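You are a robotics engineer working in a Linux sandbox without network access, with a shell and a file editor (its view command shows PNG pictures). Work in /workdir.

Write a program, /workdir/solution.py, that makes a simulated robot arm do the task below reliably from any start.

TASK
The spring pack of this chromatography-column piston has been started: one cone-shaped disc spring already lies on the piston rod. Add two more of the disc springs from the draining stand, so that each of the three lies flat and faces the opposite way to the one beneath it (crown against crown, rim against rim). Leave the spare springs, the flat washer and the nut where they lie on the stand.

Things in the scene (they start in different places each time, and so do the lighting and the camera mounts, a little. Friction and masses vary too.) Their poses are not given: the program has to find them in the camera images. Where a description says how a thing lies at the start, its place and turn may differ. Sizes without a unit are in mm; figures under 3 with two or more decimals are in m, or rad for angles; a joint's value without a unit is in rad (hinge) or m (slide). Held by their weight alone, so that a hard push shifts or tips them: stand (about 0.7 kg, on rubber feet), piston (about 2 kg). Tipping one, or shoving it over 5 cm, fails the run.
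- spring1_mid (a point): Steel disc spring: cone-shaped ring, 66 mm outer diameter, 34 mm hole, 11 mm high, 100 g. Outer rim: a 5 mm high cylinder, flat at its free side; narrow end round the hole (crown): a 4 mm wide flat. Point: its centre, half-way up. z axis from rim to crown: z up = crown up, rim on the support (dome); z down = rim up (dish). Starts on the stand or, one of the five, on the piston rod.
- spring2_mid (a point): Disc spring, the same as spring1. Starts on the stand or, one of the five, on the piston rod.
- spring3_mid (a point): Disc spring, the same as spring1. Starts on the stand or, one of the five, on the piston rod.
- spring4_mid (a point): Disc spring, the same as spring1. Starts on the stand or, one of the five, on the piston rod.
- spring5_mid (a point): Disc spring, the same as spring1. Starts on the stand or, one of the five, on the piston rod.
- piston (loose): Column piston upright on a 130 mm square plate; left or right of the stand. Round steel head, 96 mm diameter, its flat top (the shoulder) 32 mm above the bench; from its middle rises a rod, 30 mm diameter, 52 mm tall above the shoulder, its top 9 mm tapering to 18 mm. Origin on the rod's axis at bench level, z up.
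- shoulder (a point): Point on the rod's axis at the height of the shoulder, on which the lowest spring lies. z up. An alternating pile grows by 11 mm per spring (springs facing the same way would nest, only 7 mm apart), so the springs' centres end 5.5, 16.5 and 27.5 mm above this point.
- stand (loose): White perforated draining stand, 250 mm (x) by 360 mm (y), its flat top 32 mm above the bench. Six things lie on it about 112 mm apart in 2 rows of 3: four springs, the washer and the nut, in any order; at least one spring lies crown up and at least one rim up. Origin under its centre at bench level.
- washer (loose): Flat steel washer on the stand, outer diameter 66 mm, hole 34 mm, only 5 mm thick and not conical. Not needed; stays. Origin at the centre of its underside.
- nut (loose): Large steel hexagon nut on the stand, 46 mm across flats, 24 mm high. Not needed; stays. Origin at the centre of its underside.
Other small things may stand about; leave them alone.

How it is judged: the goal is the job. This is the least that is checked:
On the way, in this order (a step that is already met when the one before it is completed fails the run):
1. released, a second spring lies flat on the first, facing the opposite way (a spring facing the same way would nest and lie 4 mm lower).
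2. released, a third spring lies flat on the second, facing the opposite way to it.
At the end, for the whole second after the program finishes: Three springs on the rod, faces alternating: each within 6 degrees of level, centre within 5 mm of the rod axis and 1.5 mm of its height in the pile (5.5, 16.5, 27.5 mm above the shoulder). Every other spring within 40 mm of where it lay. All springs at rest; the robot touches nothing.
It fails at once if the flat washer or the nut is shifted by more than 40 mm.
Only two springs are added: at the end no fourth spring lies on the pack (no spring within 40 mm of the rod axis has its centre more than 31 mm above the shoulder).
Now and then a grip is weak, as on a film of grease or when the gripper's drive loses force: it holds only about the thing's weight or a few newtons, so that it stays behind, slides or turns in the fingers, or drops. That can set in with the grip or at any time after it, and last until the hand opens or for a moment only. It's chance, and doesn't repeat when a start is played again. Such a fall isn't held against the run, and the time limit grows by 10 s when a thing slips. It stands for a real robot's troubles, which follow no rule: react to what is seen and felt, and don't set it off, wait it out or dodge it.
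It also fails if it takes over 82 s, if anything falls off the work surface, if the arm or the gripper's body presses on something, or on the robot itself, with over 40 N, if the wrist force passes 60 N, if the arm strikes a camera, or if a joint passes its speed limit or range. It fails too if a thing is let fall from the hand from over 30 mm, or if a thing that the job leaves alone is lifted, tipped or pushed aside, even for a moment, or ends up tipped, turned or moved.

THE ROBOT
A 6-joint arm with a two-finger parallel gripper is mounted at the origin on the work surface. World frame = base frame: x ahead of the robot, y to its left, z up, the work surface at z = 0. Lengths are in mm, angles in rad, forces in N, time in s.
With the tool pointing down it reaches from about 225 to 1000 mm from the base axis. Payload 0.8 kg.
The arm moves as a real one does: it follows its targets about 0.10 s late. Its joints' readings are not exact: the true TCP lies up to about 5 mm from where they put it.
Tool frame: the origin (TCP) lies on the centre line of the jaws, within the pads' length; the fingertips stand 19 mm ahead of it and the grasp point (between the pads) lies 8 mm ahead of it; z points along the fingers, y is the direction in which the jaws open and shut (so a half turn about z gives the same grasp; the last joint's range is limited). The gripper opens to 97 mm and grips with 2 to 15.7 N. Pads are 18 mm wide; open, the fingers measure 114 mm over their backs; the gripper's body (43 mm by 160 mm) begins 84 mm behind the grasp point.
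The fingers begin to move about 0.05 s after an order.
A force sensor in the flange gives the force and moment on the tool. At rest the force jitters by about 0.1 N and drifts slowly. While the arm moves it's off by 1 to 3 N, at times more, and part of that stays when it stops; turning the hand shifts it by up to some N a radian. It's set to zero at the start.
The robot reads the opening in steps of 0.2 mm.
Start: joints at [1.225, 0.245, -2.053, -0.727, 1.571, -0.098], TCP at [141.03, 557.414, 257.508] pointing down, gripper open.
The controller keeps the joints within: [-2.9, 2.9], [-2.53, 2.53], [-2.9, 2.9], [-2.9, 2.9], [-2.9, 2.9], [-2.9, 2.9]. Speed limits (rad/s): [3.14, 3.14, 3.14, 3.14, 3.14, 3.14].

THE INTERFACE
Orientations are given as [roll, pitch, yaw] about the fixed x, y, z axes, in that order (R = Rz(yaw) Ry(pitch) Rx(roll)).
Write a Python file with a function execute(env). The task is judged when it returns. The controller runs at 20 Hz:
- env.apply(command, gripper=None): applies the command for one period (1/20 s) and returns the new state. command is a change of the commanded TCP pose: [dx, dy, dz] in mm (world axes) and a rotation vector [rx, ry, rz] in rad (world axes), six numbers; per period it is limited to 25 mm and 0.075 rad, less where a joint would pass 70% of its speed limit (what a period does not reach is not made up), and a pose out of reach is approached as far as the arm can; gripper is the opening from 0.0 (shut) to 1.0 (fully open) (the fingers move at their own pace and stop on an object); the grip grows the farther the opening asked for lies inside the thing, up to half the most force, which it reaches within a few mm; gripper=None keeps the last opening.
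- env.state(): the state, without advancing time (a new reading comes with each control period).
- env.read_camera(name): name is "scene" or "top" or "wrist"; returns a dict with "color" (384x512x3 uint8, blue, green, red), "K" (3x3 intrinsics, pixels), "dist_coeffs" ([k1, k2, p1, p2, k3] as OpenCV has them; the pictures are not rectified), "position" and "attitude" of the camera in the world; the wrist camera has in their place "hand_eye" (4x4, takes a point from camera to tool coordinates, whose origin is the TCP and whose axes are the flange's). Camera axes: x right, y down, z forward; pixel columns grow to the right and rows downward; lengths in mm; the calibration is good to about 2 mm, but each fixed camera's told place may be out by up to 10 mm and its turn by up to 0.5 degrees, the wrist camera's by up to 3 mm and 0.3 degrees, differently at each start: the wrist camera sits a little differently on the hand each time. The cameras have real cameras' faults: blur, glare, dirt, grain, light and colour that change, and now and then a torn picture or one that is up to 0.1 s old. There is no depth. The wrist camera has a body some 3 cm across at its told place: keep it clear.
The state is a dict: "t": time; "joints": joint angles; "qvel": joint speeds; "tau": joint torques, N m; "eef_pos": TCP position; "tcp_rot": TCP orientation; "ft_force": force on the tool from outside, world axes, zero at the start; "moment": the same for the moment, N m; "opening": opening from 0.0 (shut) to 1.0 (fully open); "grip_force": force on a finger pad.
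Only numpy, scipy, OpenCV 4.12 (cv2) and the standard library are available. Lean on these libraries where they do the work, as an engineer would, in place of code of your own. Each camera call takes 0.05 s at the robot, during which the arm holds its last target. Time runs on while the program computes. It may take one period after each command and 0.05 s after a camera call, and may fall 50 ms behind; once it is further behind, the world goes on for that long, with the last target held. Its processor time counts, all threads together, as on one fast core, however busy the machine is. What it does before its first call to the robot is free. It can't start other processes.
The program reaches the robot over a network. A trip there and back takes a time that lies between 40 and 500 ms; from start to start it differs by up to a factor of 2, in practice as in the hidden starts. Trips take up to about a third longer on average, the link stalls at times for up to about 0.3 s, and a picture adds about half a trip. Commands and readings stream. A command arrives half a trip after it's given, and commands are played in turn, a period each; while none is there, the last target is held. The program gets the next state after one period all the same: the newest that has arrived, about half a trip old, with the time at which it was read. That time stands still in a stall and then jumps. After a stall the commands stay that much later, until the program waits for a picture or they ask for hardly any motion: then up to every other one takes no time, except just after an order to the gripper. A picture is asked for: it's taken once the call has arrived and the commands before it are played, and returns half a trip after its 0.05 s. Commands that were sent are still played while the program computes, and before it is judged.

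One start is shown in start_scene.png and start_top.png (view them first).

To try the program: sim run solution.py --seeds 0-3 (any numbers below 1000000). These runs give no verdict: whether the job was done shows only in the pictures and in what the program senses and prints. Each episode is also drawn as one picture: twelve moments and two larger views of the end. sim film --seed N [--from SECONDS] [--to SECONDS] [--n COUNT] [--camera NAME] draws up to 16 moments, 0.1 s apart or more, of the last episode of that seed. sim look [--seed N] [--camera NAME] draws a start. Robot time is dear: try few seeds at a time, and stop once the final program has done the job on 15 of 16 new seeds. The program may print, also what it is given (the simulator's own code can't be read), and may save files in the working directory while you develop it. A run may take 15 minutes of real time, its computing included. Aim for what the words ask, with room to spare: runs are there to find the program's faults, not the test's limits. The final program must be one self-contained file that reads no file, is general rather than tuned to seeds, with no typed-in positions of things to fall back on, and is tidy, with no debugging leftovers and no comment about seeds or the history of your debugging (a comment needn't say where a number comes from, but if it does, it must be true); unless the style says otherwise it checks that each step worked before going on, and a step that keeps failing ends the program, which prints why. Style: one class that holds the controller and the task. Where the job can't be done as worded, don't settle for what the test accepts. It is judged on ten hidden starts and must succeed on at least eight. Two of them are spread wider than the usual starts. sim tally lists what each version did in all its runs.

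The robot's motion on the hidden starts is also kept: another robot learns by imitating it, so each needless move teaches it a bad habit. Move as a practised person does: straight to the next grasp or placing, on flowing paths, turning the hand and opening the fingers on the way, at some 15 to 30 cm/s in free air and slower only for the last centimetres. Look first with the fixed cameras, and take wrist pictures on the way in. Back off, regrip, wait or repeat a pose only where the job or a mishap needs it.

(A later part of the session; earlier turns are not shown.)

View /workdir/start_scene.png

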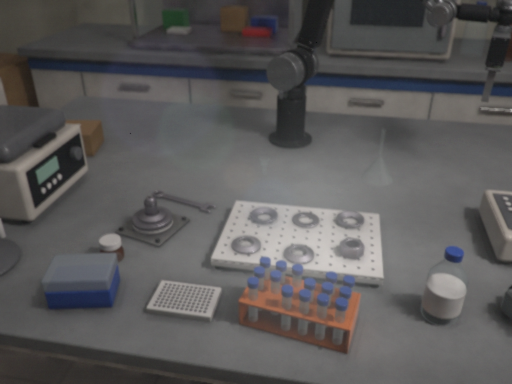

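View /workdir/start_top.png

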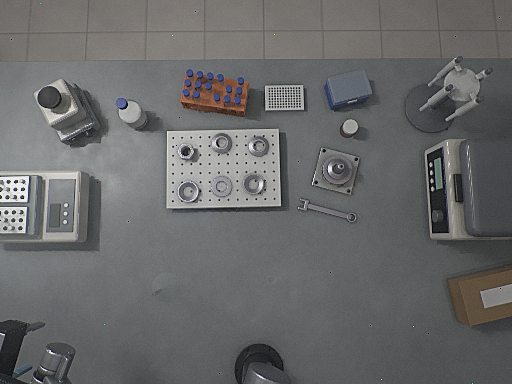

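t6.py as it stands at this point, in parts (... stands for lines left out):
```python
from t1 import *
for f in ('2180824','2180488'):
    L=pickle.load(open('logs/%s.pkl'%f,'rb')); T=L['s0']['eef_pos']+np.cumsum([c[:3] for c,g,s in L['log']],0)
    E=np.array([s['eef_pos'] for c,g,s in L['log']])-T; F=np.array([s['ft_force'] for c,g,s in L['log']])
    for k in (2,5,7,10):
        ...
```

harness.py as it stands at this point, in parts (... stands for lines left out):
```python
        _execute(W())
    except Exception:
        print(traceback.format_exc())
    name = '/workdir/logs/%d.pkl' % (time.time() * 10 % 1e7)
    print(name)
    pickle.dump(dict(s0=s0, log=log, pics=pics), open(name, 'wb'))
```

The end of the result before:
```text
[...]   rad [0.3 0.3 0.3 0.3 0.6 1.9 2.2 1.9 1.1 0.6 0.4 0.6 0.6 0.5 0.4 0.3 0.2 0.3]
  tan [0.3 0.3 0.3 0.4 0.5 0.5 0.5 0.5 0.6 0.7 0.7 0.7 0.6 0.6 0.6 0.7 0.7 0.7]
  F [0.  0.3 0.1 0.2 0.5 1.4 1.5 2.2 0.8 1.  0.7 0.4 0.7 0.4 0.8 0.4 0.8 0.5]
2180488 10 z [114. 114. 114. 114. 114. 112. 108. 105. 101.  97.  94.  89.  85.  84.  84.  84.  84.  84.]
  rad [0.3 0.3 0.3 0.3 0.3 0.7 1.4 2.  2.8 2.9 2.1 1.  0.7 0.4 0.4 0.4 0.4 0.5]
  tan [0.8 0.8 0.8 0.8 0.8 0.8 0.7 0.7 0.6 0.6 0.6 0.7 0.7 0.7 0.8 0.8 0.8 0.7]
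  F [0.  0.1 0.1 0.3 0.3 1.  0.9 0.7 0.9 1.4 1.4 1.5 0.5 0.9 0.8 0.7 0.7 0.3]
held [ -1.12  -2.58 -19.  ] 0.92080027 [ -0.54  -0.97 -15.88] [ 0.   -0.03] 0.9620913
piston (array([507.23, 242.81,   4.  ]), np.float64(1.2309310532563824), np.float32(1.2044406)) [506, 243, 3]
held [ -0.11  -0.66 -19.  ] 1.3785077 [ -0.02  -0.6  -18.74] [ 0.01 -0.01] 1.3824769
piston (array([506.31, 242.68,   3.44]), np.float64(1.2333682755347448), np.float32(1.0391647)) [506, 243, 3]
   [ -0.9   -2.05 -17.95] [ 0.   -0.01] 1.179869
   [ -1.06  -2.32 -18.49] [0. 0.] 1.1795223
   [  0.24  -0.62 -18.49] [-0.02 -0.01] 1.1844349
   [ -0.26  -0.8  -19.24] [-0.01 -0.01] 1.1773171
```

```bash
cd /workdir; python3 -c "
import pickle
for f in ('2180824','2180488'):
    L=pickle.load(open('logs/%s.pkl'%f,'rb')); print(L['s0']['eef_pos'],L['pics'][0][3]['eef_pos'],L['pics'][0][3]['tcp_rot'],[(s['t'],s['eef_pos']) for c,g,s in L['log'][:3]])
"
cat > solution.py <<'E'
"""Add two disc springs to the pack on the piston rod, faces alternating.

The top camera gives the layout. One wrist picture of the whole layout tells which way each spring
faces; closer wrist pictures guide each grasp and each placing. A spring that lies crown up is
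called a dome here, one that lies rim up a dish. Lengths are in mm, angles in rad, forces in N.
"""
import itertools
from types import SimpleNamespace

import cv2
import numpy as np
from scipy.interpolate import BSpline
from scipy.spatial.distance import cdist
from scipy.spatial.transform import Rotation

UP = np.array([0.0, 0.0, 1.0])
LEVEL = np.eye(3)

# The things.
STAND_TOP = 32.0
STAND_HALF = np.array([125.0, 180.0])
HOLE_PITCH = 29.0
PLATE_TOP = 5.0
PLATE_HALF = 65.0
BOLT_OFFSET = 54.5
HEAD_RADIUS = 48.0
SHOULDER = 32.0
ROD_TOP = 84.0
SPRING_HEIGHT = 11.0
SPRING_RADIUS = 33.0
OPPOSITE = {"dome": "dish", "dish": "dome"}

# Outlines (radius, height above the underside) of the turned parts. The nut is taken as round.
DOME = [(33, 0), (33, 5), (21, 11), (17, 11), (17, 6), (29, 0), (33, 0)]
OUTLINES = {
    "dome": DOME,
    "dish": [(r, SPRING_HEIGHT - z) for r, z in DOME],
    "washer": [(33, 0), (33, 5), (17, 5), (17, 0), (33, 0)],
    "nut": [(24.5, 0), (24.5, 24), (17, 24), (14, 21), (14, 0), (24.5, 0)],
}
PISTON = [(HEAD_RADIUS, PLATE_TOP), (HEAD_RADIUS, SHOULDER), (15, SHOULDER), (15, ROD_TOP - 9), (9, ROD_TOP),
          (0, ROD_TOP)]

# The robot.
PERIOD = 0.05
FINGERTIP = 19.0
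CAMERA_AHEAD = 74.0
CAMERA_ABOVE = 134.0
FULL_OPENING = 97.0
AROUND_SPRING = 82.0
SQUEEZE = 54.0
FIRM_GRIP = 5.0

# The motion.
CRUISE = 270.0
THREADING = 50.0
FEELING = 8.0
ACCELERATION = 700.0
BRAKING = 500.0
TURN_RATE = 1.0
ROD_CLEARANCE = 18.0
TRAVEL_HEIGHT = ROD_TOP + ROD_CLEARANCE + FINGERTIP
SEARCH_HEIGHT = 280.0
MAX_HELD_TILT = np.radians(14)
MAX_TRIES = 5


# ---------------------------------------------------------------- geometry and cameras

def turn(angle):
    """Rotation matrix in the plane."""
    return np.array([[np.cos(angle), -np.sin(angle)], [np.sin(angle), np.cos(angle)]])


def tool_down(yaw):
    return Rotation.from_euler("xyz", [np.pi, 0, yaw])


def distance(a, b):
    """Distance between two points as seen from above."""
    return np.linalg.norm(a[:2] - b[:2])


def tilt_of(part):
    return np.arccos(min(part.rotation[2, 2], 1.0))


def centre_of(part):
    return part.origin + part.rotation[:, 2] * SPRING_HEIGHT / 2


def circle(radius, height, count=48):
    """Points and tangents of a level circle about the z axis."""
    a = np.linspace(0, 2 * np.pi, count, endpoint=False)
    return (np.c_[radius * np.cos(a), radius * np.sin(a), np.full(count, height)],
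            np.c_[-np.sin(a), np.cos(a), np.zeros(count)])


def rectangle(centre, half, yaw):
    """Points along the border of a rectangle in the plane."""
    corners = np.array([(1, 1), (1, -1), (-1, -1), (-1, 1)]) * half
    return centre + np.linspace(corners, np.roll(corners, 1, 0), 80).reshape(-1, 2) @ turn(yaw).T


def make_view(picture, rotation, position):
    """A picture with its camera pose, its relative gradients and a mask of usable pixels."""
    grey = cv2.cvtColor(picture["color"], cv2.COLOR_BGR2GRAY).astype(np.float32)
    smooth = cv2.GaussianBlur(grey, (0, 0), 0.7)
    slope = np.dstack([cv2.Sobel(smooth, cv2.CV_32F, *d, scale=1 / 8) for d in ((1, 0), (0, 1))])
    slope /= cv2.GaussianBlur(grey, (0, 0), 8)[..., None] + 10
    return SimpleNamespace(R=rotation, p=np.asarray(position, float), K=picture["K"], dist=picture["dist_coeffs"],
                           grey=grey, slope=slope, usable=np.ones(grey.shape, np.uint8))


def wrist_view(picture, state):
    """The view of the wrist camera, with the fingers masked out."""
    tool = Rotation.from_euler("xyz", state["tcp_rot"]).as_matrix()
    mount = picture["hand_eye"]
    view = make_view(picture, tool @ mount[:3, :3], state["eef_pos"] + tool @ mount[:3, 3])
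    half = state["opening"] * FULL_OPENING / 2
    for side in (1, -1):
        corners = [(x, side * (half + y), z) for z, width, back in ((FINGERTIP + 2, 12, 12), (-65, 18, 22))
                   for x in (width, -width) for y in (-3, back)]
        pixels = np.rint(project(view, state["eef_pos"] + np.array(corners) @ tool.T)).astype(np.int32)
        cv2.fillConvexPoly(view.usable, cv2.convexHull(pixels), 0)
    return view


def project(view, points):
    """Pixels of world points."""
    local = (np.reshape(points, (-1, 3)) - view.p) @ view.R
    return cv2.projectPoints(local, np.zeros(3), np.zeros(3), view.K, view.dist)[0][:, 0]


def rays(view, pixels):
    """World directions of the rays through pixels."""
    flat = cv2.undistortPoints(np.reshape(pixels, (-1, 1, 2)).astype(float), view.K, view.dist)[:, 0]
    return np.c_[flat, np.ones(len(flat))] @ view.R.T


def in_sight(view, points):
    """Which world points fall on usable pixels."""
    return cv2.remap(view.usable, project(view, points)[None].astype(np.float32), None, cv2.INTER_NEAREST)[0] > 0


def plan_view(view, centre, half, height, step):
    """Log brightness of a level plane as seen from straight above, its usable cells, and each cell's x, y."""
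    xs, ys = (c + np.arange(-h, h + step / 2, step) for c, h in zip(centre, half))
    cell_to_ray = view.R.T @ np.c_[(0, step, 0), (step, 0, 0), np.array([xs[0], ys[0], height]) - view.p]
    maps = cv2.initUndistortRectifyMap(view.K, view.dist, np.linalg.inv(cell_to_ray), np.eye(3),
                                       (len(ys), len(xs)), cv2.CV_32FC1)
    image = cv2.remap(view.grey, *maps, cv2.INTER_LINEAR, borderMode=cv2.BORDER_REPLICATE)
    usable = cv2.remap(view.usable, *maps, cv2.INTER_NEAREST) > 0
    return np.log(image + 10), usable, np.dstack(np.meshgrid(xs, ys, indexing="ij"))


# ---------------------------------------------------------------- searching plan views

def shifted(image, offsets):
    """The image read at each of the (row, column) offsets from every cell."""
    offsets = np.rint(offsets).astype(int)
    margin = np.abs(offsets).max()
    padded = np.pad(image, margin)
    return np.array([padded[i:i + image.shape[0], j:j + image.shape[1]] for i, j in offsets + margin])


def peak(score):
    return np.unravel_index(score.argmax(), score.shape)


def dark_spots(image, size):
    """How much darker than its surroundings each cell is, for spots under size cells across."""
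    return cv2.morphologyEx(cv2.GaussianBlur(image, (0, 0), size / 9), cv2.MORPH_BLACKHAT,
                            cv2.getStructuringElement(cv2.MORPH_ELLIPSE, (size, size)))


def roundness(image, step, radii):
    """For every cell, how well circles of these radii about it follow edges of the image."""
    gx, gy = np.gradient(cv2.GaussianBlur(image, (0, 0), 0.7))
    strength = np.hypot(gx, gy) + 1e-6
    weight = np.tanh(strength / 0.03) / strength ** 2
    reach = int(max(radii) / step) + 3
    i, j = np.mgrid[-reach:reach + 1, -reach:reach + 1]
    ring = sum(np.exp(-(np.hypot(i, j) - r / step) ** 2) for r in radii)
    ring, doubled = ring / ring.sum(), 2 * np.arctan2(j, i)
    return (cv2.filter2D(weight * (gx * gx - gy * gy), -1, ring * np.cos(doubled))
            + cv2.filter2D(weight * 2 * gx * gy, -1, ring * np.sin(doubled)))


def find_stand(view):
    """Score, centre and yaw of the best bright rectangle of the stand's size in front of the robot."""
    step = 4.0
    image, _, xy = plan_view(view, (560, 0), (380, 620), STAND_TOP, step)
    slope = np.dstack([np.tanh(g / 0.04) for g in np.gradient(cv2.GaussianBlur(image, (0, 0), 0.8))])
    best = (-np.inf, None, None)
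    for yaw in np.radians(np.arange(-44, 45, 2)):
        sides = []
        for axis, sign in itertools.product((0, 1), (1, -1)):
            normal, along = sign * turn(yaw)[:, axis], turn(yaw)[:, 1 - axis]
            edge = STAND_HALF[axis] * normal + np.outer(np.linspace(-0.9, 0.9, 8) * STAND_HALF[1 - axis], along)
            sides.append(shifted(slope @ -normal.astype(np.float32), edge / step).mean(0))
        score = (np.mean(sides, 0) + np.min(sides, 0)) / 2
        if score.max() > best[0]:
            best = (score.max(), xy[peak(score)], yaw)
    return best


def find_piston(view, stand, yaw):
    """Score, centre and yaw of the plate beside the stand, known by its four dark corner bolts."""
    step = 2.5
    image, _, xy = plan_view(view, stand, (340, 600), PLATE_TOP + 3, step)
    spots = cv2.dilate(np.minimum(dark_spots(image, 7), 0.6), np.ones((3, 3)))
    square = np.array([(1, 1), (1, -1), (-1, -1), (-1, 1)]) * BOLT_OFFSET / step
    between = (square + np.roll(square, 1, 0)) / 2
    yaws = np.radians(np.arange(0, 90, 3))
    scores = []
    for a in yaws:
        bolts = shifted(spots, square @ turn(a).T)
        scores.append(bolts.min(0) + bolts.mean(0) - shifted(spots, between @ turn(a).T).mean(0) / 2)
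    beside = (np.abs((xy - stand) @ turn(yaw)) > STAND_HALF + 50).any(2)
    score = cv2.GaussianBlur(np.max(scores, 0), (0, 0), 1) * beside
    cell = peak(score)
    return score[cell], xy[cell], yaws[np.argmax([s[cell] for s in scores])]


def find_places(view, stand, yaw):
    """Centres of the six things on the stand: the roundest spot near each place of the two rows."""
    step = 2.0
    image, _, xy = plan_view(view, stand, (220, 240), STAND_TOP + 7, step)
    score = np.maximum(roundness(image, step, (17, 33)), roundness(image, step, (15, 24)) - 0.1)
    local = (xy - stand) @ turn(yaw)
    return np.array([xy[peak(np.where((np.abs(local - place) < 42).all(2), score, -1))]
                     for place in itertools.product((-56, 56), (-112, 0, 112))])


def stand_height(view, stand, yaw, occupied):
    """Height of the stand's top as this camera has it, from the apparent pitch of its holes, or None."""
    image, usable, xy = plan_view(view, stand, (200, 230), STAND_TOP, 1.0)
    free = cv2.erode(usable.astype(np.uint8), np.ones((13, 13))) > 0
    _, _, stats, centres = cv2.connectedComponentsWithStats((dark_spots(image, 13) > 0.15).astype(np.uint8))
    (width, height, area), cells = stats[1:, 2:].T, centres[1:, ::-1]
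    local = (xy[0, 0] + cells - stand) @ turn(yaw)
    good = free[tuple(np.rint(cells).astype(int).T)] & (np.abs(local) < STAND_HALF).all(1)
    good &= (area > 12) & (np.maximum(width, height) < 12) & (np.abs(width - height) < 3)
    good &= cdist(xy[0, 0] + cells, occupied).min(1) > SPRING_RADIUS + 9
    holes = local[good] @ (1, 1j)
    gaps = (holes[:, None] - holes).ravel()
    factor = 1.0
    for longest, tolerance in ((1.5, 4.0), (4.0, 2.0), (12.0, 2.0)):
        steps = np.round(gaps / factor / HOLE_PITCH) * HOLE_PITCH
        use = (steps != 0) & (np.abs(steps) < longest * HOLE_PITCH) & (np.abs(gaps - factor * steps) < tolerance)
        if use.sum() < 16:
            return None
        factor = np.vdot(steps[use], gaps[use]) / np.vdot(steps[use], steps[use])
    return view.p[2] - (view.p[2] - STAND_TOP) / abs(factor)


# ---------------------------------------------------------------- fitting models

def cast(outline, eye, directions):
    """Ray parameter (inf for a miss) and outline segment of the first hit on a turned part."""
    dxy, dz = directions[:, :2], directions[:, 2]
    hits = []
    with np.errstate(invalid="ignore", divide="ignore"):
        for (r0, z0), (r1, z1) in zip(outline, outline[1:]):
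            if z0 == z1:
                t = (z0 - eye[2]) / dz
                r = np.hypot(eye[0] + t * dxy[:, 0], eye[1] + t * dxy[:, 1])
                hits.append(np.where((r - r0) * (r - r1) <= 0, t, np.inf))
                continue
            k = (r1 - r0) / (z1 - z0)
            r_eye = r0 + k * (eye[2] - z0)
            a = (dxy ** 2).sum(1) - (k * dz) ** 2
            b = dxy @ eye[:2] - r_eye * k * dz
            root = np.sqrt(b * b - a * (eye[:2] @ eye[:2] - r_eye ** 2))
            t = (np.array([root, -root]) - b) / a
            z = eye[2] + t * dz
            hits.append(np.where((z - z0) * (z - z1) <= 0, t, np.inf).min(0))
    return np.min(hits, 0), np.argmin(hits, 0)


def nearest_hit(view, directions, solids):
    """Ray parameter of the first hit on any of the solids, given as (outline, origin, rotation)."""
    hits = [cast(outline, (view.p - origin) @ rotation, directions @ rotation)[0]
            for outline, origin, rotation in solids]
    return np.min([np.full(len(directions), np.inf), *hits], 0)


def unhidden(view, points, solids):
    """Which world points the camera sees past the fingers and the solids."""
    return in_sight(view, points) & (nearest_hit(view, points - view.p, solids) > 0.998)


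def align(view, points, tangents, motions, reach):
    """Amounts of the motions that lay model edges best on the picture's edges, and the edge strength there.

    Each motion is the displacement of the points per unit; the first two are searched over +-reach.
    """
    pixels = project(view, points)
    along = project(view, points + 0.1 * tangents) - pixels
    along = (along / np.linalg.norm(along, axis=1, keepdims=True)).astype(np.float32)
    flow = np.array([(project(view, points + 0.01 * m) - pixels).ravel() * 100 for m in motions])

    def strength(trials):
        moved = (pixels.ravel() + trials @ flow).reshape(len(trials), -1, 2).astype(np.float32)
        g = cv2.remap(view.slope, moved, None, cv2.INTER_LINEAR)
        across = np.abs(g[..., 0] * along[:, 1] - g[..., 1] * along[:, 0])
        lengthwise = np.abs(g[..., 0] * along[:, 0] + g[..., 1] * along[:, 1])
        return np.log((across + 0.02) / (lengthwise + 0.02)).mean(1)

    span = np.linspace(-reach, reach, 2 * int(reach * np.abs(flow[:2]).max() / 1.3) + 1 + 2 * (reach > 0))
    trials = np.zeros((len(span) ** 2, len(motions)))
    trials[:, :2] = np.dstack(np.meshgrid(span, span)).reshape(-1, 2)
    best = trials[strength(trials).argmax()]
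    pattern = np.array(list(itertools.product((0, -1, 1), repeat=len(motions)))) / np.abs(flow).max(1)
    for step in (1.0, 0.5, 0.25, 0.12):
        for _ in range(3):
            scores = strength(best + step * pattern)
            best = best + step * pattern[scores.argmax()]
            if scores.argmax() == 0:
                break
    return best, float(scores.max())


def fit_part(view, kind, centre, reach, rotation=LEVEL, free_tilt=False, solids=()):
    """A turned part fitted near a guess of the point half a spring's height above its underside."""
    outline = OUTLINES[kind]
    local, tangents = map(np.vstack, zip(*(circle(r, z) for r, z in outline[:-1])))
    part = SimpleNamespace(kind=kind, origin=centre - rotation[:, 2] * SPRING_HEIGHT / 2, rotation=rotation)
    for search in (reach, 0.0):
        points = part.origin + local @ part.rotation.T
        seen = unhidden(view, points, [(outline, part.origin, part.rotation), *solids])
        if seen.sum() < 30:
            part.score = 0.0
            break
        motions = [*np.eye(3)[:2]]
        if free_tilt:
            motions += [np.cross(axis, points[seen] - centre) for axis in np.eye(3)[:2]]
        amounts, part.score = align(view, points[seen], tangents[seen] @ part.rotation.T, motions, search)
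        centre = centre + np.r_[amounts[:2], 0]
        if free_tilt:
            part.rotation = Rotation.from_rotvec([*amounts[2:], 0]).as_matrix() @ part.rotation
        part.origin = centre - part.rotation[:, 2] * SPRING_HEIGHT / 2
    return part


def fit_piston(view, origin, yaw, reach, solids=()):
    """Origin, yaw and edge strength of the piston near a guess, from its plate, bolts, head and rod tip."""
    edges = [circle(HEAD_RADIUS, SHOULDER), circle(9, ROD_TOP, 24), circle(3.6, ROD_TOP, 24)]
    side = np.c_[np.full(16, PLATE_HALF), np.linspace(-60, 60, 16), np.full(16, PLATE_TOP)]
    bolt, bolt_tangents = circle(5.6, PLATE_TOP + 3, 12)
    for quarter in Rotation.from_euler("z", np.arange(4)[:, None] * np.pi / 2).as_matrix():
        edges.append((side @ quarter.T, np.tile(quarter[:, 1], (16, 1))))
        edges.append((bolt + quarter @ (BOLT_OFFSET, BOLT_OFFSET, 0), bolt_tangents))
    local, tangents = map(np.vstack, zip(*edges))
    for search in (reach, 0.0):
        rotation = Rotation.from_euler("z", yaw).as_matrix()
        arms = local @ rotation.T
        seen = unhidden(view, origin + arms, [(PISTON, origin, LEVEL), *solids])
        if seen.sum() < 50:
            return origin, yaw, 0.0
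        sight = origin + SHOULDER * UP - view.p
        motions = [*np.eye(3)[:2], sight / sight[2], np.cross(UP, arms[seen])]
        amounts, score = align(view, origin + arms[seen], tangents[seen] @ rotation.T, motions, search)
        origin, yaw = origin + amounts[:3] @ motions[:3], yaw + amounts[3]
    return origin, yaw, score


def shading_misfit(view, parts, solids=()):
    """For each of several fits to one thing, how badly its faces explain the grey values.

    A flat face is evenly bright; the brightness of a cone or a cylinder varies with the azimuth only.
    """
    lead = max(parts, key=lambda part: part.score)
    if lead.score <= 0:
        return np.ones(len(parts))
    rim = project(view, np.vstack([lead.origin + circle(SPRING_RADIUS, z)[0] @ lead.rotation.T for z in (2, 9)]))
    low = np.clip(rim.min(0).astype(int) - 3, 0, None)
    high = np.minimum(rim.max(0).astype(int) + 4, view.grey.shape[::-1])
    stride = max(1, int((high - low).max() // 60))
    grid = np.dstack(np.meshgrid(*(np.arange(a, b, stride) for a, b in zip(low, high))))
    pixels = grid.reshape(-1, 2)
    directions = rays(view, pixels)
    hidden = nearest_hit(view, directions, solids)
    designs, covered = [], []
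    for part in parts:
        outline = OUTLINES[part.kind]
        eye, local = (view.p - part.origin) @ part.rotation, directions @ part.rotation
        t, face = cast(outline, eye, local)
        hit = t < hidden
        spot = eye + np.where(hit, t, -eye[2] / local[:, 2])[:, None] * local
        azimuth = np.arctan2(spot[:, 1], spot[:, 0])
        waves = np.array([np.ones_like(azimuth)] + [f(k * azimuth) for k in range(1, 6) for f in (np.cos, np.sin)])
        inner = np.hypot(spot[:, 0], spot[:, 1]) < 22
        columns = [waves[:3] * (~hit & inner), waves[:5] * (~hit & ~inner)]
        for k, ((r0, z0), (r1, z1)) in enumerate(zip(outline, outline[1:])):
            if (hit & (face == k)).any():
                columns.append(waves[:3 if z0 == z1 else 5 if r0 == r1 else 11] * (hit & (face == k)))
        columns = np.vstack(columns).T.reshape(*grid.shape[:2], -1).astype(np.float32)
        designs.append(cv2.GaussianBlur(columns, (0, 0), 1.0 / stride).reshape(len(pixels), -1))
        covered.append(hit)
    chosen = np.any(covered, 0) & (view.usable[pixels[:, 1], pixels[:, 0]] > 0)
    if chosen.sum() < 200:
        return np.ones(len(parts))
    values = np.log(view.grey[pixels[chosen, 1], pixels[chosen, 0]] + 10)
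    misfits = []
    for design in designs:
        a = design[chosen].astype(float)
        misfits.append(np.abs(a @ np.linalg.solve(a.T @ a + 1e-3 * np.eye(a.shape[1]), a.T @ values) - values).mean())
    return np.array(misfits)


def judge(view, fits):
    """The better spring among the fits of all kinds to one thing. Its certainty is over 1 if it surely is one."""
    misfit = dict(zip(OUTLINES, shading_misfit(view, [fits[kind] for kind in OUTLINES])))
    spring = fits[min(OPPOSITE, key=misfit.get)]
    needed = {OPPOSITE[spring.kind]: 1.2, "washer": 1.5, "nut": 1.25}
    spring.certainty = min(misfit[kind] / misfit[spring.kind] / ratio for kind, ratio in needed.items())
    return spring


def identify(view, place, floor, reach):
    """The thing that lies flat on the floor height near a place, taken for a spring."""
    guess = np.r_[place[:2], floor + SPRING_HEIGHT / 2]
    centre = centre_of(fit_part(view, "washer", guess, reach))
    return judge(view, {kind: fit_part(view, kind, centre, 6) for kind in OUTLINES})


def identify_leaning(view, centre, floor):
    """Like identify, for a spring that may lean on something with its lowest edge on the floor."""
    sight = (centre - view.p) / (centre - view.p)[2]
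    leans = [np.zeros(3)] + [axis * angle for angle in (0.3, 0.6) for axis in circle(1, 0, 8)[0]]

    def fit(kind, through, rotation, reach, free_tilt):
        sine = np.hypot(*rotation[:2, 2])
        height = floor + max(r * sine + (SPRING_HEIGHT / 2 - z) * rotation[2, 2] for r, z in OUTLINES[kind])
        return fit_part(view, kind, through + (height - through[2]) * sight, reach, rotation, free_tilt)

    fits = {}
    for kind in OPPOSITE:
        trials = [fit(kind, centre, rotation, 9, False) for rotation in Rotation.from_rotvec(leans).as_matrix()]
        trials.sort(key=lambda part: -part.score)
        for _ in range(2):
            trials = [fit(kind, centre_of(part), part.rotation, 2, True) for part in trials[:3]]
        fits[kind] = max(trials, key=lambda part: part.score)
    lead = max(fits.values(), key=lambda part: part.score)
    fits.update({kind: fit_part(view, kind, centre_of(lead), 6) for kind in ("washer", "nut")})
    return judge(view, fits)


def top_of_pile(view, piston, options):
    """The best of the (kind, place in the pile) options for the top spring, and its lead over the next."""
    solids = [(PISTON, piston, LEVEL)]
    fits = [fit_part(view, kind, piston + (SHOULDER + (index + 0.5) * SPRING_HEIGHT) * UP, 2, solids=solids)
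            for kind, index in options]
    evidence = 2 * np.array([part.score for part in fits]) - np.log(shading_misfit(view, fits, solids))
    second, first = np.argsort(evidence)[-2:]
    fits[first].index = options[first][1]
    return fits[first], evidence[first] - evidence[second]


# ---------------------------------------------------------------- controller and task

class SpringStacker:
    """Moves the arm and builds the pack. A step that keeps failing raises RuntimeError with the reason."""

    def __init__(self, env):
        self.env = env
        self.state = env.state()
        self.target = np.array(self.state["eef_pos"], float)
        self.attitude = Rotation.from_euler("xyz", self.state["tcp_rot"])
        self.opening = FULL_OPENING
        self.rest_force = np.zeros(3)   # force reading at the last standstill
        self.bench = 0.0                # height of the bench as the wrist camera has it
        self.stand = self.stand_yaw = None
        self.piston = self.piston_yaw = None
        self.things = []                # what lies loose: home, seen (latest fit), inspected, fallen
        self.pile = []                  # kinds of the springs on the rod, from the shoulder up
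        self.held = None                # centre of the gripped spring in the tool frame

    # ---- motion

    def step(self, position=None, attitude=None):
        """One control period with this target pose; by default the last one."""
        position = self.target if position is None else position
        attitude = self.attitude if attitude is None else attitude
        command = np.r_[position - self.target, (attitude * self.attitude.inv()).as_rotvec()]
        self.state = self.env.apply(command, self.opening / FULL_OPENING)
        self.target, self.attitude = position, attitude

    def wait(self, seconds, until=lambda: False):
        """Hold the pose until the condition is met, at most this long; tells whether it was met."""
        for _ in range(round(seconds / PERIOD)):
            if until():
                return True
            self.step()
        return until()

    def move(self, corners, yaw=None, speed=CRUISE, stop=lambda: False):
        """Follow a smooth path that rounds the corners and ends at the last; False if stop cut it short."""
        points = np.array([self.target, *corners], float)
        degree = min(2, len(corners))
        knots = np.r_[np.zeros(degree), np.linspace(0, 1, len(points) - degree + 1), np.ones(degree)]
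        path = BSpline(knots, points, degree)(np.linspace(0, 1, 200))
        pieces = np.diff(path, axis=0)
        lengths = np.linalg.norm(pieces, axis=1) + 1e-6
        arc = np.r_[0, np.cumsum(lengths)]
        start = self.attitude
        rotvec = np.zeros(3) if yaw is None else (tool_down(yaw) * start.inv()).as_rotvec()

        bend = np.linalg.norm(np.diff(pieces / lengths[:, None], axis=0), axis=1) / lengths[1:]
        speed = min(speed, TURN_RATE * arc[-1] / (np.linalg.norm(rotvec) + 1e-9))
        limit = np.r_[0, np.minimum(speed, np.sqrt(ACCELERATION / (bend + 1e-9))), 0]
        past = arc[:, None] - arc
        pace = np.sqrt((limit ** 2 + 2 * np.maximum(ACCELERATION * past, -BRAKING * past)).min(1))
        times = np.r_[0, np.cumsum(2 * lengths / (pace[1:] + pace[:-1]))]
        ticks = np.linspace(0, times[-1], int(np.ceil(times[-1] / PERIOD)) + 1)
        strides = np.convolve(np.diff(np.interp(ticks, times, arc)), (0.25, 0.5, 0.25))

        def go_to(s):
            self.step(np.array([np.interp(s, arc, axis) for axis in path.T]),
                      Rotation.from_rotvec(rotvec * min(s / arc[-1], 1)) * start)

        for s, stride in zip(np.cumsum(strides), strides):
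            go_to(s)
            if stop():
                for run_out in np.cumsum(np.arange(stride - 3, 0, -3)):
                    go_to(s + run_out)
                return False
        return True

    def travel(self, goal, yaw=None, stop=lambda: False):
        """Go to a point at or above travel height, rising clear of everything first."""
        corners = [goal]
        if self.target[2] < TRAVEL_HEIGHT - 10 and distance(goal, self.target) > 10:
            above = np.r_[self.target[:2], min(goal[2], TRAVEL_HEIGHT + 4)]
            corners = [above, above + (goal - above) * min(0.5, 60 / distance(goal, above)), goal]
        if self.target[2] < TRAVEL_HEIGHT - 10 and yaw is not None and distance(goal, self.target) < 120:
            return self.travel(goal, stop=stop) and self.move([goal], yaw, stop=stop)
        return self.move(corners, yaw, stop=stop)

    def feel_down(self, lowest):
        """Lower the open hand slowly until the fingertips touch, then take the weight off them."""
        read_at, stale = self.state["t"], 0
        while not self.touching() and self.target[2] > lowest:
            self.step(self.target - (stale < 2) * FEELING * PERIOD * UP)
            read_at, stale = self.state["t"], (stale + 1) * (self.state["t"] == read_at)
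        if self.wait(0.5, self.touching):
            self.step(np.r_[self.target[:2], self.state["eef_pos"][2] + 2.0])

    # ---- senses

    def look(self):
        """A wrist picture, taken once the arm has come to rest."""
        self.wait(0.15)
        picture = self.env.read_camera("wrist")
        self.state = self.env.state()
        self.rest_force = self.state["ft_force"]
        return wrist_view(picture, self.state)

    def tool(self):
        return Rotation.from_euler("xyz", self.state["tcp_rot"])

    def yaw(self):
        return self.attitude.as_euler("xyz")[2]

    def gap(self):
        return self.state["opening"] * FULL_OPENING

    def push(self):
        """Force on the hand since the last standstill."""
        return self.state["ft_force"] - self.rest_force

    def arrived(self):
        return abs(self.state["eef_pos"][2] - self.target[2]) < 1.5

    def touching(self):
        return self.state["grip_force"] > 0.5 or self.push()[2] > 6

    def lost(self):
        return self.gap() < 2 * SPRING_RADIUS - 7

    def blocked(self):
        return self.push()[2] > 7 or np.linalg.norm(self.push()[:2]) > 14

    def floor_at(self, point):
        """Height of the surface under a point: stand, piston plate or bench."""
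        if (np.abs((point[:2] - self.stand) @ turn(self.stand_yaw)) < STAND_HALF).all():
            return self.bench + STAND_TOP
        on_plate = (np.abs((point[:2] - self.piston[:2]) @ turn(self.piston_yaw)) < PLATE_HALF).all()
        return self.bench + PLATE_TOP * on_plate

    def update_bench(self, view, occupied):
        height = stand_height(view, self.stand, self.stand_yaw, occupied)
        if height is not None and abs(height - STAND_TOP) < 14:
            self.bench = height - STAND_TOP

    def update_piston(self, view, reach, solids=()):
        """Refit the piston; tells whether it was seen clearly."""
        origin, yaw, score = fit_piston(view, self.piston, self.piston_yaw, reach, solids)
        clear = score > 0.65 and abs(origin[2] - self.bench) < 12
        if clear:
            self.piston, self.piston_yaw = origin, yaw
        return clear

    # ---- finding out what lies where

    def find_layout(self):
        """Stand and piston from the top camera; returns the places of the six things on the stand."""
        for _ in range(MAX_TRIES):
            picture = self.env.read_camera("top")
            view = make_view(picture, Rotation.from_euler("xyz", picture["attitude"]).as_matrix(), picture["position"])
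            stand_score, self.stand, self.stand_yaw = find_stand(view)
            piston_score, centre, self.piston_yaw = find_piston(view, self.stand, self.stand_yaw)
            if stand_score > 0.6 and piston_score > 0.7:
                self.piston = np.r_[centre, 0]
                return find_places(view, self.stand, self.stand_yaw)
        raise RuntimeError("the top camera does not show the stand and the piston")

    def overview_pose(self, places):
        """The lowest pose from which the wrist camera sees the places and the piston beyond the fingertips."""
        spots = np.vstack([places, self.piston[:2]])
        radii = np.r_[np.full(len(places), SPRING_RADIUS + 5), PLATE_HALF][:, None]
        poses = []
        for yaw in np.radians(np.arange(-40, 41, 5)):
            low, high = (spots @ turn(yaw) - radii).min(0), (spots @ turn(yaw) + radii).max(0)
            span = ((high - low) / (0.68, 1.32)).max()
            middle = (low + high) / 2 + (0.11 * span - CAMERA_AHEAD, -7)
            poses.append((np.r_[turn(yaw) @ middle, STAND_TOP + span - CAMERA_ABOVE], yaw))
        return min(poses, key=lambda pose: pose[0][2])

    def survey(self):
        """Tell what each thing on the stand is and which way the spring on the rod faces."""
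        places = self.find_layout()
        self.travel(*self.overview_pose(places))
        view = self.look()
        self.target = np.array(self.state["eef_pos"], float)
        if not self.update_piston(view, 30):
            view = self.look()
        centres = [centre_of(fit_part(view, "washer", np.r_[place, STAND_TOP + 8], 30))[:2] for place in places]
        shift = np.median(centres - places, 0)
        self.stand, places = self.stand + shift, places + shift
        self.update_bench(view, places)
        for place in places:
            seen = identify(view, place, self.bench + STAND_TOP, 12)
            self.things.append(SimpleNamespace(home=seen.origin[:2], seen=seen, inspected=False, fallen=False))

        for height in (200, 160, 130, None):
            if self.update_piston(view, 30):
                first, lead = top_of_pile(view, self.piston, [(kind, 0) for kind in OPPOSITE])
                if lead > 0.45:
                    self.pile = [first.kind]
                    return
            if height is None:
                raise RuntimeError("cannot tell which way the spring on the rod faces")
            back = self.stand - self.piston[:2]
            self.travel(np.r_[self.piston[:2] + back * 0.45 * height / np.linalg.norm(back), height])
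            view = self.look()

    def choose(self, kind):
        """The thing to fetch next: a fallen spring of that kind, the nearest sure one, or one worth a closer look."""
        sure = [t for t in self.things if t.seen.kind == kind and t.seen.certainty > 1]
        if sure:
            return min(sure, key=lambda t: (not t.fallen, t.seen.certainty < 1.15,
                                            distance(t.seen.origin, self.piston) + distance(t.seen.origin, self.target)))
        doubtful = [t for t in self.things if not t.inspected and t.seen.certainty < 1.15]
        if doubtful:
            return max(doubtful, key=lambda t: t.seen.certainty + 0.3 * (t.seen.kind == kind))
        raise RuntimeError(f"no spring lies {'crown' if kind == 'dome' else 'rim'} up")

    def inspect(self, thing):
        """Come above a thing with the fingers ready to grasp it, and fit it from there."""
        self.opening = AROUND_SPRING
        self.travel(np.r_[centre_of(thing.seen)[:2], TRAVEL_HEIGHT], self.grasp_yaw(thing))
        for _ in range(2):
            view = self.look()
            self.update_bench(view, [t.seen.origin[:2] for t in self.things])
            centre = centre_of(thing.seen)
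            if thing.fallen:
                seen = identify_leaning(view, centre, self.floor_at(centre))
            else:
                seen = identify(view, centre, self.floor_at(centre), 14)
            if seen.certainty > 1:
                break
        thing.seen, thing.inspected = seen, True

    # ---- handling a spring

    def grasp_yaw(self, thing):
        """The yaw nearest the present one that leaves the fingers room and takes a leaning spring by its sides."""
        centre = centre_of(thing.seen)
        obstacles = [t.seen.origin[:2] + circle(SPRING_RADIUS, 0)[0][:, :2] for t in self.things if t is not thing]
        obstacles.append(self.piston[:2] + circle(HEAD_RADIUS, 0)[0][:, :2])
        if self.floor_at(centre) < self.bench + STAND_TOP:
            obstacles.append(rectangle(self.stand, STAND_HALF, self.stand_yaw))
        fingers = np.array(list(itertools.product((-9, 0, 9), (-1, 1), (0, 9))))
        fingers = np.c_[fingers[:, 0], fingers[:, 1] * (AROUND_SPRING / 2 + fingers[:, 2])]

        def cost(yaw):
            room = cdist(centre[:2] + fingers @ turn(yaw).T, np.vstack(obstacles)).min()
            slant = abs(thing.seen.rotation[:2, 2] @ turn(yaw)[:, 1])
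            return abs(yaw - self.yaw()) + 0.5 * max(0, 16 - room) + 30 * max(0, slant - 0.04)

        return min([self.yaw(), *np.radians(np.arange(-90, 91, 5))], key=cost)

    def grasp(self, thing):
        """Close the fingers on the rim of the spring just inspected; tells whether it is firmly held."""
        spring = thing.seen
        centre = centre_of(spring)
        floor, yaw = self.floor_at(centre) + FINGERTIP, self.grasp_yaw(thing)
        if abs(yaw - self.yaw()) > 0.2:
            self.move([np.r_[centre[:2], self.target[2]]], yaw)
        # A dome's rim lies right on the floor, so the fingertips have to feel for it.
        tips = max(spring.origin[2] + FINGERTIP + (2.5 if spring.kind == "dish" else -3.0), floor)
        feel = tips < floor + 2
        self.move([np.r_[centre[:2], floor + 4 if feel else tips]], speed=180, stop=self.touching)
        if feel or self.touching():
            self.feel_down(floor - 7 if feel else self.target[2])
        self.wait(0.1)
        for _ in range(2):
            self.opening = SQUEEZE
            self.wait(0.3)
            self.wait(1.0, lambda: self.gap() < 2 * SPRING_RADIUS + 1.5)
            firm = self.wait(0.25, lambda: self.state["grip_force"] > FIRM_GRIP or self.lost())
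            if firm and abs(self.gap() - 2 * SPRING_RADIUS) < 3.5:
                self.held = self.tool().inv().apply(centre - self.state["eef_pos"])
                return True
            self.release()
            if firm:
                break
            self.wait(0.8, lambda: self.gap() > AROUND_SPRING - 4)
        return False

    def release(self):
        self.opening, self.held = AROUND_SPRING, None
        self.wait(0.1)

    def over(self, point, height, offset=None):
        """TCP position that puts the held spring's underside at this height over a point."""
        offset = self.attitude.apply(self.held) if offset is None else offset
        return np.r_[point[:2], height + SPRING_HEIGHT / 2] - offset

    def aim(self, kind):
        """Offset of the held spring from the TCP, seen together with the rod below; None if it has turned."""
        for _ in range(3):
            view = self.look()
            if self.lost():
                return None
            spring = fit_part(view, kind, self.state["eef_pos"] + self.tool().apply(self.held), 8, free_tilt=True)
            if spring.score > 0.5 and tilt_of(spring) < MAX_HELD_TILT:
                if self.update_piston(view, 10, [(OUTLINES[kind], spring.origin, spring.rotation)]):
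                    return centre_of(spring) - self.state["eef_pos"]
        return None

    def thread(self, kind):
        """Carry the held spring to the rod and lower it onto the pile; tells whether it got there."""
        hover = self.bench + ROD_TOP + ROD_CLEARANCE
        seat = self.bench + SHOULDER + len(self.pile) * SPRING_HEIGHT
        for _ in range(3):
            if not self.travel(self.over(self.piston, hover), stop=self.lost):
                return False
            offset = self.aim(kind)
            if offset is None:
                return False
            goal = self.over(self.piston, seat, offset)
            if self.move([self.over(self.piston, hover - 6, offset), self.over(self.piston, hover - 20, offset), goal],
                         speed=THREADING, stop=lambda: self.blocked() or self.lost()):
                self.wait(1.0, lambda: self.arrived() or self.blocked() or self.lost())
            on_rod = self.state["eef_pos"][2] - goal[2] < (ROD_TOP - SHOULDER if self.lost() else 12)
            if on_rod or self.lost():
                return on_rod
        return False

    def pile_has_grown(self, view, kind):
        """Whether a new spring of this kind lies level on the pile."""
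        if not self.update_piston(view, 6):
            return False
        count = len(self.pile)
        top, lead = top_of_pile(view, self.piston, [(kind, count), (self.pile[-1], count - 1)])
        top.index == count or print("The pile has not grown.")
        tilted = fit_part(view, kind, centre_of(top), 0, free_tilt=True, solids=[(PISTON, self.piston, LEVEL)])
        return top.index == count and lead > 0.15 and tilt_of(tilted) < 0.15 and distance(top.origin, self.piston) < 6

    def put_back(self, thing):
        """Set the held spring down where it first lay; tells whether it was kept hold of until then."""
        floor = self.bench + STAND_TOP
        if not self.travel(self.over(thing.home, self.bench + ROD_TOP + ROD_CLEARANCE), stop=self.lost):
            return False
        self.wait(0.6, lambda: distance(self.state["eef_pos"], self.target) < 3)
        self.rest_force = self.state["ft_force"]
        goal = self.over(thing.home, floor + 1)
        goal[2] = max(goal[2], floor + FINGERTIP + 3)
        if self.move([goal], speed=THREADING, stop=self.blocked):
            self.wait(1.0, lambda: self.arrived() or self.blocked())
        self.release()
        self.wait(0.2)
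        thing.seen.origin, thing.seen.rotation, thing.fallen = np.r_[thing.home, floor], LEVEL, True
        return True

    # ---- mishaps

    def spot_fallen(self, view, thing):
        """Fit of a spring in the view that is none of the other things, or None."""
        known = [t.seen.origin for t in self.things if t is not thing] + [self.piston]
        candidates = []
        for floor, rise in itertools.product((0, STAND_TOP), (7, 18)):
            height = self.bench + floor + rise
            image, usable, xy = plan_view(view, view.p, (300, 340), height, 2.0)
            score = roundness(image, 2.0, (17, 33)) * usable
            for point in known:
                score[np.linalg.norm(xy - point[:2], axis=2) < 22] = 0
            for _ in range(3):
                cell = peak(score)
                if abs(self.floor_at(xy[cell]) - self.bench - floor) <= PLATE_TOP + 1:
                    candidates.append((score[cell], np.r_[xy[cell], height]))
                score[np.linalg.norm(xy - xy[cell], axis=2) < 25] = 0
        tried = []
        for score, centre in sorted(candidates, key=lambda c: -c[0]):
            if score > 0.15 and len(tried) < 3 and all(distance(centre, other) > 15 for other in tried):
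                tried.append(centre)
                spring = identify_leaning(view, centre, self.floor_at(centre))
                if spring.certainty > 0.9 and min(distance(spring.origin, point) for point in known) > 20:
                    return spring
        return None

    def recover(self, thing, kind):
        """Find the spring that left the fingers; tells whether it fell into place on the pile."""
        print(f"The spring slipped at {self.state['t']:.1f} s.")
        where = np.array(self.state["eef_pos"][:2])
        self.opening, self.held = AROUND_SPRING, None
        spots = [np.r_[spot, SEARCH_HEIGHT] for spot in (where, self.piston[:2], self.stand)]
        if distance(where, thing.seen.origin) < 15:
            spots.insert(0, np.r_[thing.seen.origin[:2], TRAVEL_HEIGHT])
        elif distance(where, self.piston) < 15:
            spots.insert(0, np.r_[self.target[:2], TRAVEL_HEIGHT + 10])
        for spot in spots:
            self.travel(spot)
            view = self.look()
            if len(self.pile) < 3 and distance(spot, self.piston) < 120 and self.pile_has_grown(view, kind):
                return True
            spring = self.spot_fallen(view, thing)
            if spring is not None:
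                spring.certainty = max(spring.certainty, 1.01)
                thing.seen, thing.inspected, thing.fallen = spring, False, True
                return False
        raise RuntimeError("a spring slipped from the fingers and cannot be found")

    # ---- the task

    def try_to_add(self, thing, kind):
        """One try to bring a spring onto the pile; tells whether it lies there."""
        if not self.grasp(thing):
            print("The grasp failed.")
            return False
        if tilt_of(thing.seen) < MAX_HELD_TILT and self.thread(kind):
            self.release()
            if any(self.pile_has_grown(self.look(), kind) for _ in range(2)):
                return True
        elif not self.lost():
            print("The spring does not go onto the rod as it is held: setting it down to grasp it anew.")
            if self.put_back(thing):
                return False
        return self.recover(thing, kind)

    def add_spring(self):
        kind = OPPOSITE[self.pile[-1]]
        for _ in range(MAX_TRIES + 2):
            thing = self.choose(kind)
            self.inspect(thing)
            if thing.seen.kind == kind and thing.seen.certainty > 1 and self.try_to_add(thing, kind):
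                self.things = [t for t in self.things if t is not thing]
                self.pile.append(kind)
                return
        raise RuntimeError(f"spring {len(self.pile) + 1} of the pack could not be placed")

    def tidy_up(self):
        """Bring back to its place a spring that fell and was not used."""
        for _ in range(MAX_TRIES):
            strays = [t for t in self.things if t.fallen and distance(t.seen.origin, t.home) > 25]
            if not strays:
                return
            self.inspect(strays[0])
            if strays[0].seen.certainty > 1 and self.grasp(strays[0]) and not self.put_back(strays[0]):
                self.recover(strays[0], strays[0].seen.kind)
        raise RuntimeError("a fallen spring could not be brought back to the stand")

    def run(self):
        try:
            self.survey()
            while len(self.pile) < 3:
                self.add_spring()
            self.tidy_up()
            print(f"Done: the pack is {', '.join(self.pile)}.")
        except RuntimeError as reason:
            print(f"Stopped: {reason}.")
        self.move([np.r_[self.target[:2], max(self.target[2], TRAVEL_HEIGHT)]])
        self.wait(0.15)


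def execute(env):
    SpringStacker(env).run()
E
cat > harness.py <<'E'


_execute = execute
def _wrap(name, fmt):
    f = globals()[name]
    def g(*a, **k):
        r = f(*a, **k); s = fmt(a, r)
        if s: print('   ', name, s)
        return r
    globals()[name] = g
def _wrapm(name, fmt):
    f = getattr(SpringStacker, name)
    def g(self, *a, **k):
        r = f(self, *a, **k); print('  %.1f' % self.state['t'], name, fmt(self, a, r)); return r
    setattr(SpringStacker, name, g)
_p = lambda r: '%s c=%.2f s=%.2f %s tilt %.0f' % (r.kind, r.certainty, r.score, centre_of(r), np.degrees(tilt_of(r)))
_wrap('identify', lambda a, r: _p(r)); _wrap('identify_leaning', lambda a, r: _p(r))
_wrap('fit_piston', lambda a, r: '%s %.2f' % (r[0], r[2]))
_wrap('top_of_pile', lambda a, r: '%s %d lead %.2f s=%.2f %s' % (r[0].kind, r[0].index, r[1], r[0].score, (r[0].origin - a[1])[:2]))
_wrap('fit_part', lambda a, r: None)
_wrapm('grasp', lambda s, a, r: '%s held %s gap %.1f gf %.1f push %s bench %.1f yaw %.2f' % (r, s.held, s.gap(), s.state['grip_force'], s.push(), s.bench, s.yaw()))
_wrapm('aim', lambda s, a, r: '%s tool %s' % (r, None if r is None else s.tool().inv().apply(r)))
_wrapm('thread', lambda s, a, r: '%s push %s dz %.1f' % (r, s.push(), s.state['eef_pos'][2] - s.target[2]))
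def execute(env):
    import pickle, time, os, traceback
    np.set_printoptions(precision=1, suppress=True, linewidth=200)
    log = []; pics = []
    class W:
        def state(s): return env.state()
        def apply(s, c, gripper=None):
            g = FAULT(env, log, gripper) if 'FAULT' in globals() else gripper
            st = env.apply(c, g); log.append((np.array(c), gripper, st)); return st
        def read_camera(s, n):
            p = env.read_camera(n); pics.append((n, p, len(log), env.state())); return p
    s0 = env.state()
    try:
        _execute(W())
    except Exception:
        print(traceback.format_exc())
    name = '/workdir/logs/%d.pkl' % (time.time() * 10 % 1e7)
    print(name)
    pickle.dump(dict(s0=s0, log=log, pics=pics), open(name, 'wb'))
E
cat solution.py harness.py > dev.py; sim run dev.py --seeds 4-7
```

```text
[140.87076289 556.98532673 256.74163772] [140.8705875  556.9803422  256.74009587] [-3.14138510e+00  2.03616529e-03  1.32301081e+00] [(0.675, array([140.8756767 , 556.98526156, 256.74748545])), (0.6917, array([140.87089491, 556.9872115 , 256.74135748])), (0.7417, array([140.8757031 , 556.98381856, 256.74503189]))]
[140.87049498 556.98322009 256.73986937] [140.87285585 556.98195186 256.74007488] [-3.14139110e+00  2.03773399e-03  1.32300343e+00] [(0.5917, array([140.87192505, 556.9849633 , 256.74858459])), (0.65, array([140.87402411, 556.98162158, 256.73860208])), (0.7, array([140.87383377, 556.9825871 , 256.73898747]))]
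seed 4: ran (26.37 s, 1.27 s of it while the program computed)
  peaks (forces smoothed over 0.04 s; joint_speed as a share of its limit): {'wrist_N': 30.99, 'joint_speed': 0.3}
  printed:
        fit_piston [ 480.5 -175.    -0.1] 1.17
        identify dome c=1.66 s=1.08 [434.1  70.   39.5] tilt 0
        identify dome c=1.32 s=0.76 [445.  183.9  39.5] tilt 0
        identify dome c=1.15 s=0.69 [463.7 309.6  39.5] tilt 0
        identify dome c=0.79 s=0.63 [549.7  53.9  39.5] tilt 0
        identify dish c=0.91 s=0.66 [556.7 165.6  39.5] tilt 0
        identify dish c=1.12 s=0.81 [587.4 293.8  39.5] tilt 0
        fit_piston [ 480.5 -175.    -0.1] 1.17
        top_of_pile dish 0 lead 1.26 s=0.90 [0.  0.4]
        identify dome c=1.28 s=1.21 [432.4  69.9  38.5] tilt 0
      9.0 grasp True held [ 1.3 -0.1 15.6] gap 64.7 gf 9.5 push [1.  2.6 7.1] bench 1.0 yaw -0.35
        fit_piston [ 476.1 -176.4    0.8] 1.40
      11.5 aim [  0.9  -1.2 -15.6] tool [ 1.3  0.8 15.6]
      13.1 thread True push [ 0.3 -0.7 -0.4] dz 1.2
        fit_piston [ 475.6 -176.2    1.2] 1.18
        top_of_pile dome 1 lead 1.31 s=1.02 [ 0.8 -0.3]
        identify dish c=1.67 s=0.85 [586.5 293.9  37.9] tilt 0
      18.6 grasp True held [-1.   0.9 17.3] gap 64.9 gf 7.9 push [1.1 1.4 1. ] bench 0.4 yaw -0.35
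        fit_piston [ 476.6 -176.6    1.2] 1.29
      21.9 aim [ -0.3  -0.2 -17.3] tool [-0.3  0.3 17.3]
      23.3 thread True push [-0.2  0.2 -0.8] dz 1.1
        fit_piston [ 475.5 -176.3    1.2] 1.19
        top_of_pile dish 2 lead 0.44 s=0.83 [ 1.8 -0.3]
    Done: the pack is dish, dome, dish.
    /workdir/logs/2186639.pkl
seed 5: ran (26.04 s, 1.38 s of it while the program computed)
  peaks (forces smoothed over 0.04 s; joint_speed as a share of its limit): {'wrist_N': 24.75, 'joint_speed': 0.22}
  printed:
        fit_piston [477.8 157.4  -1.9] 1.56
        identify dish c=1.45 s=1.12 [ 466.4 -331.6   41.1] tilt 0
        identify dish c=1.38 s=0.98 [ 494.5 -219.9   41.1] tilt 0
        identify dome c=1.69 s=1.07 [ 552.1 -146.4   41.1] tilt 0
        identify dome c=1.42 s=1.05 [ 575.7 -375.3   41.1] tilt 0
        identify dome c=0.72 s=0.88 [ 620.1 -272.4   41.1] tilt 0
        identify dish c=0.78 s=0.78 [ 642.9 -157.7   41.1] tilt 0
        fit_piston [477.8 157.4  -1.9] 1.56
        top_of_pile dome 0 lead 1.88 s=1.83 [ 0.6 -1.2]
        identify dish c=1.41 s=0.89 [ 490.9 -220.2   39.9] tilt 0
      9.1 grasp True held [-0.4  0.  15.9] gap 65.2 gf 7.8 push [-0.2  0.5  0.3] bench 2.4 yaw -0.09
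        fit_piston [478.  157.8   1.9] 1.33
      12.0 aim [ -0.8  -1.1 -15.9] tool [-0.7  1.2 15.9]
      13.7 thread True push [ 0.2 -0.1 -0.3] dz 0.5
        fit_piston [477.  157.3   1.7] 1.12
        top_of_pile dish 1 lead 1.08 s=0.89 [1.7 0.2]
        identify dome c=1.57 s=1.01 [ 550.2 -146.3   39.8] tilt 0
      19.1 grasp True held [-0.3 -0.9 14.8] gap 67.2 gf 5.8 push [ 0.3 -2.8 11. ] bench 2.3 yaw -0.09
        fit_piston [479.8 158.    3. ] 1.29
      21.8 aim [ -1.2  -1.4 -14.8] tool [-1.1  1.5 14.8]
      23.0 thread True push [-8.1 -2.   9.3] dz 11.7
        fit_piston [479.4 157.8   1.7] 1.12
        top_of_pile dome 2 lead 1.09 s=0.88 [1.4 0.9]
    Done: the pack is dome, dish, dome.
    /workdir/logs/2186651.pkl
seed 6: ran (24.33 s, 0.75 s of it while the program computed)
  peaks (forces smoothed over 0.04 s; joint_speed as a share of its limit): {'wrist_N': 17.38, 'joint_speed': 0.21}
  printed:
        fit_piston [ 582.3 -213.6    3. ] 1.09
        identify dish c=0.76 s=0.68 [481.   -1.8  43.3] tilt 0
        identify dome c=1.37 s=1.01 [496.9 137.2  43.3] tilt 0
        identify dome c=0.62 s=0.65 [497.5 233.8  43.3] tilt 0
        identify dish c=1.95 s=0.78 [580.5  20.7  43.3] tilt 0
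        identify dish c=1.21 s=0.73 [630.2 111.1  43.3] tilt 0
        identify dome c=1.35 s=0.77 [590.7 248.8  43.3] tilt 0
        fit_piston [ 582.3 -213.6    3. ] 1.09
        top_of_pile dome 0 lead 1.19 s=0.82 [1.  0.7]
        identify dish c=1.34 s=0.89 [579.   21.3  43. ] tilt 0
      7.7 grasp True held [-0.4 -0.1 15.9] gap 65.4 gf 7.8 push [ 0.  -0.2 -0.4] bench 5.5 yaw 0.35
        fit_piston [ 579.2 -213.4    5.7] 1.16
      9.9 aim [ -0.1  -1.7 -15.9] tool [-0.7  1.6 15.9]
      11.6 thread True push [ 0.6 -1.1  0.3] dz 0.5
        fit_piston [ 578.7 -213.2    5.6] 1.15
        top_of_pile dish 1 lead 0.67 s=0.84 [ 1.3 -0.2]
        identify dome c=1.58 s=1.14 [496.3 139.1  43.5] tilt 0
      17.3 grasp True held [-0.2 -0.4 10.9] gap 67.2 gf 6.0 push [ 0.2  0.3 11.2] bench 6.0 yaw 0.44
        fit_piston [ 579.4 -213.6    5.4] 1.23
      20.0 aim [  0.2  -0.9 -10.9] tool [-0.2  0.9 10.9]
      21.5 thread True push [-0.5 -0.3 -0.1] dz 0.8
        fit_piston [ 579.  -213.1    6. ] 1.10
        top_of_pile dome 2 lead 1.16 s=0.70 [ 1.6 -1. ]
    Done: the pack is dome, dish, dome.
    /workdir/logs/2186651.pkl
seed 7: ran (23.07 s, 0.73 s of it while the program computed)
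  peaks (forces smoothed over 0.04 s; joint_speed as a share of its limit): {'wrist_N': 15.12, 'joint_speed': 0.23}
  printed:
        fit_piston [646.4 284.3   2.2] 1.05
        identify dome c=1.39 s=1.08 [ 587.9 -177.3   42. ] tilt 0
        identify dome c=0.54 s=0.64 [566.1 -59.   42. ] tilt 0
        identify dish c=1.95 s=0.94 [577.5  60.7  42. ] tilt 0
        identify dish c=1.53 s=1.00 [ 681.7 -197.4   42. ] tilt 0
        identify dome c=0.77 s=0.73 [683.4 -63.4  42. ] tilt 0
        identify dome c=1.75 s=1.01 [720.   63.1  42. ] tilt 0
        fit_piston [646.4 284.3   2.2] 1.05
        top_of_pile dome 0 lead 1.40 s=0.88 [1.3 0.7]
        identify dish c=1.89 s=0.93 [575.8  63.   41.8] tilt 0
      7.6 grasp True held [-0.4 -0.1 15.8] gap 65.4 gf 7.9 push [-0.2  1.  -0.2] bench 4.3 yaw -0.26
        fit_piston [647.3 282.8   3.6] 1.14
      9.9 aim [ -0.1   0.7 -15.8] tool [-0.3 -0.7 15.8]
      11.7 thread True push [0.6 0.1 2.3] dz 0.2
        fit_piston [646.9 282.6   4.6] 1.11
        top_of_pile dish 1 lead 0.69 s=0.88 [1.2 0.2]
        identify dome c=1.90 s=1.16 [717.4  62.   41.5] tilt 0
      16.7 grasp True held [-0.7  0.6 13.7] gap 65.0 gf 9.1 push [1.3 2.7 6.4] bench 4.0 yaw -0.26
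        fit_piston [647.7 283.1   4.8] 1.09
      18.9 aim [ -0.9   0.8 -13.7] tool [-1.2 -0.5 13.7]
      20.3 thread True push [0.6 0.9 0.5] dz -0.2
        fit_piston [646.9 282.5   4.5] 1.11
        top_of_pile dome 2 lead 2.23 s=1.17 [1.3 0.9]
    Done: the pack is dome, dish, dome.
    /workdir/logs/2186600.pkl
seed 4 drawn, picture: /workdir/pics/film_13_4.png
seed 5 drawn, picture: /workdir/pics/film_13_5.png
seed 6 drawn, picture: /workdir/pics/film_13_6.png
seed 7 drawn, picture: /workdir/pics/film_13_7.png
4 run
```

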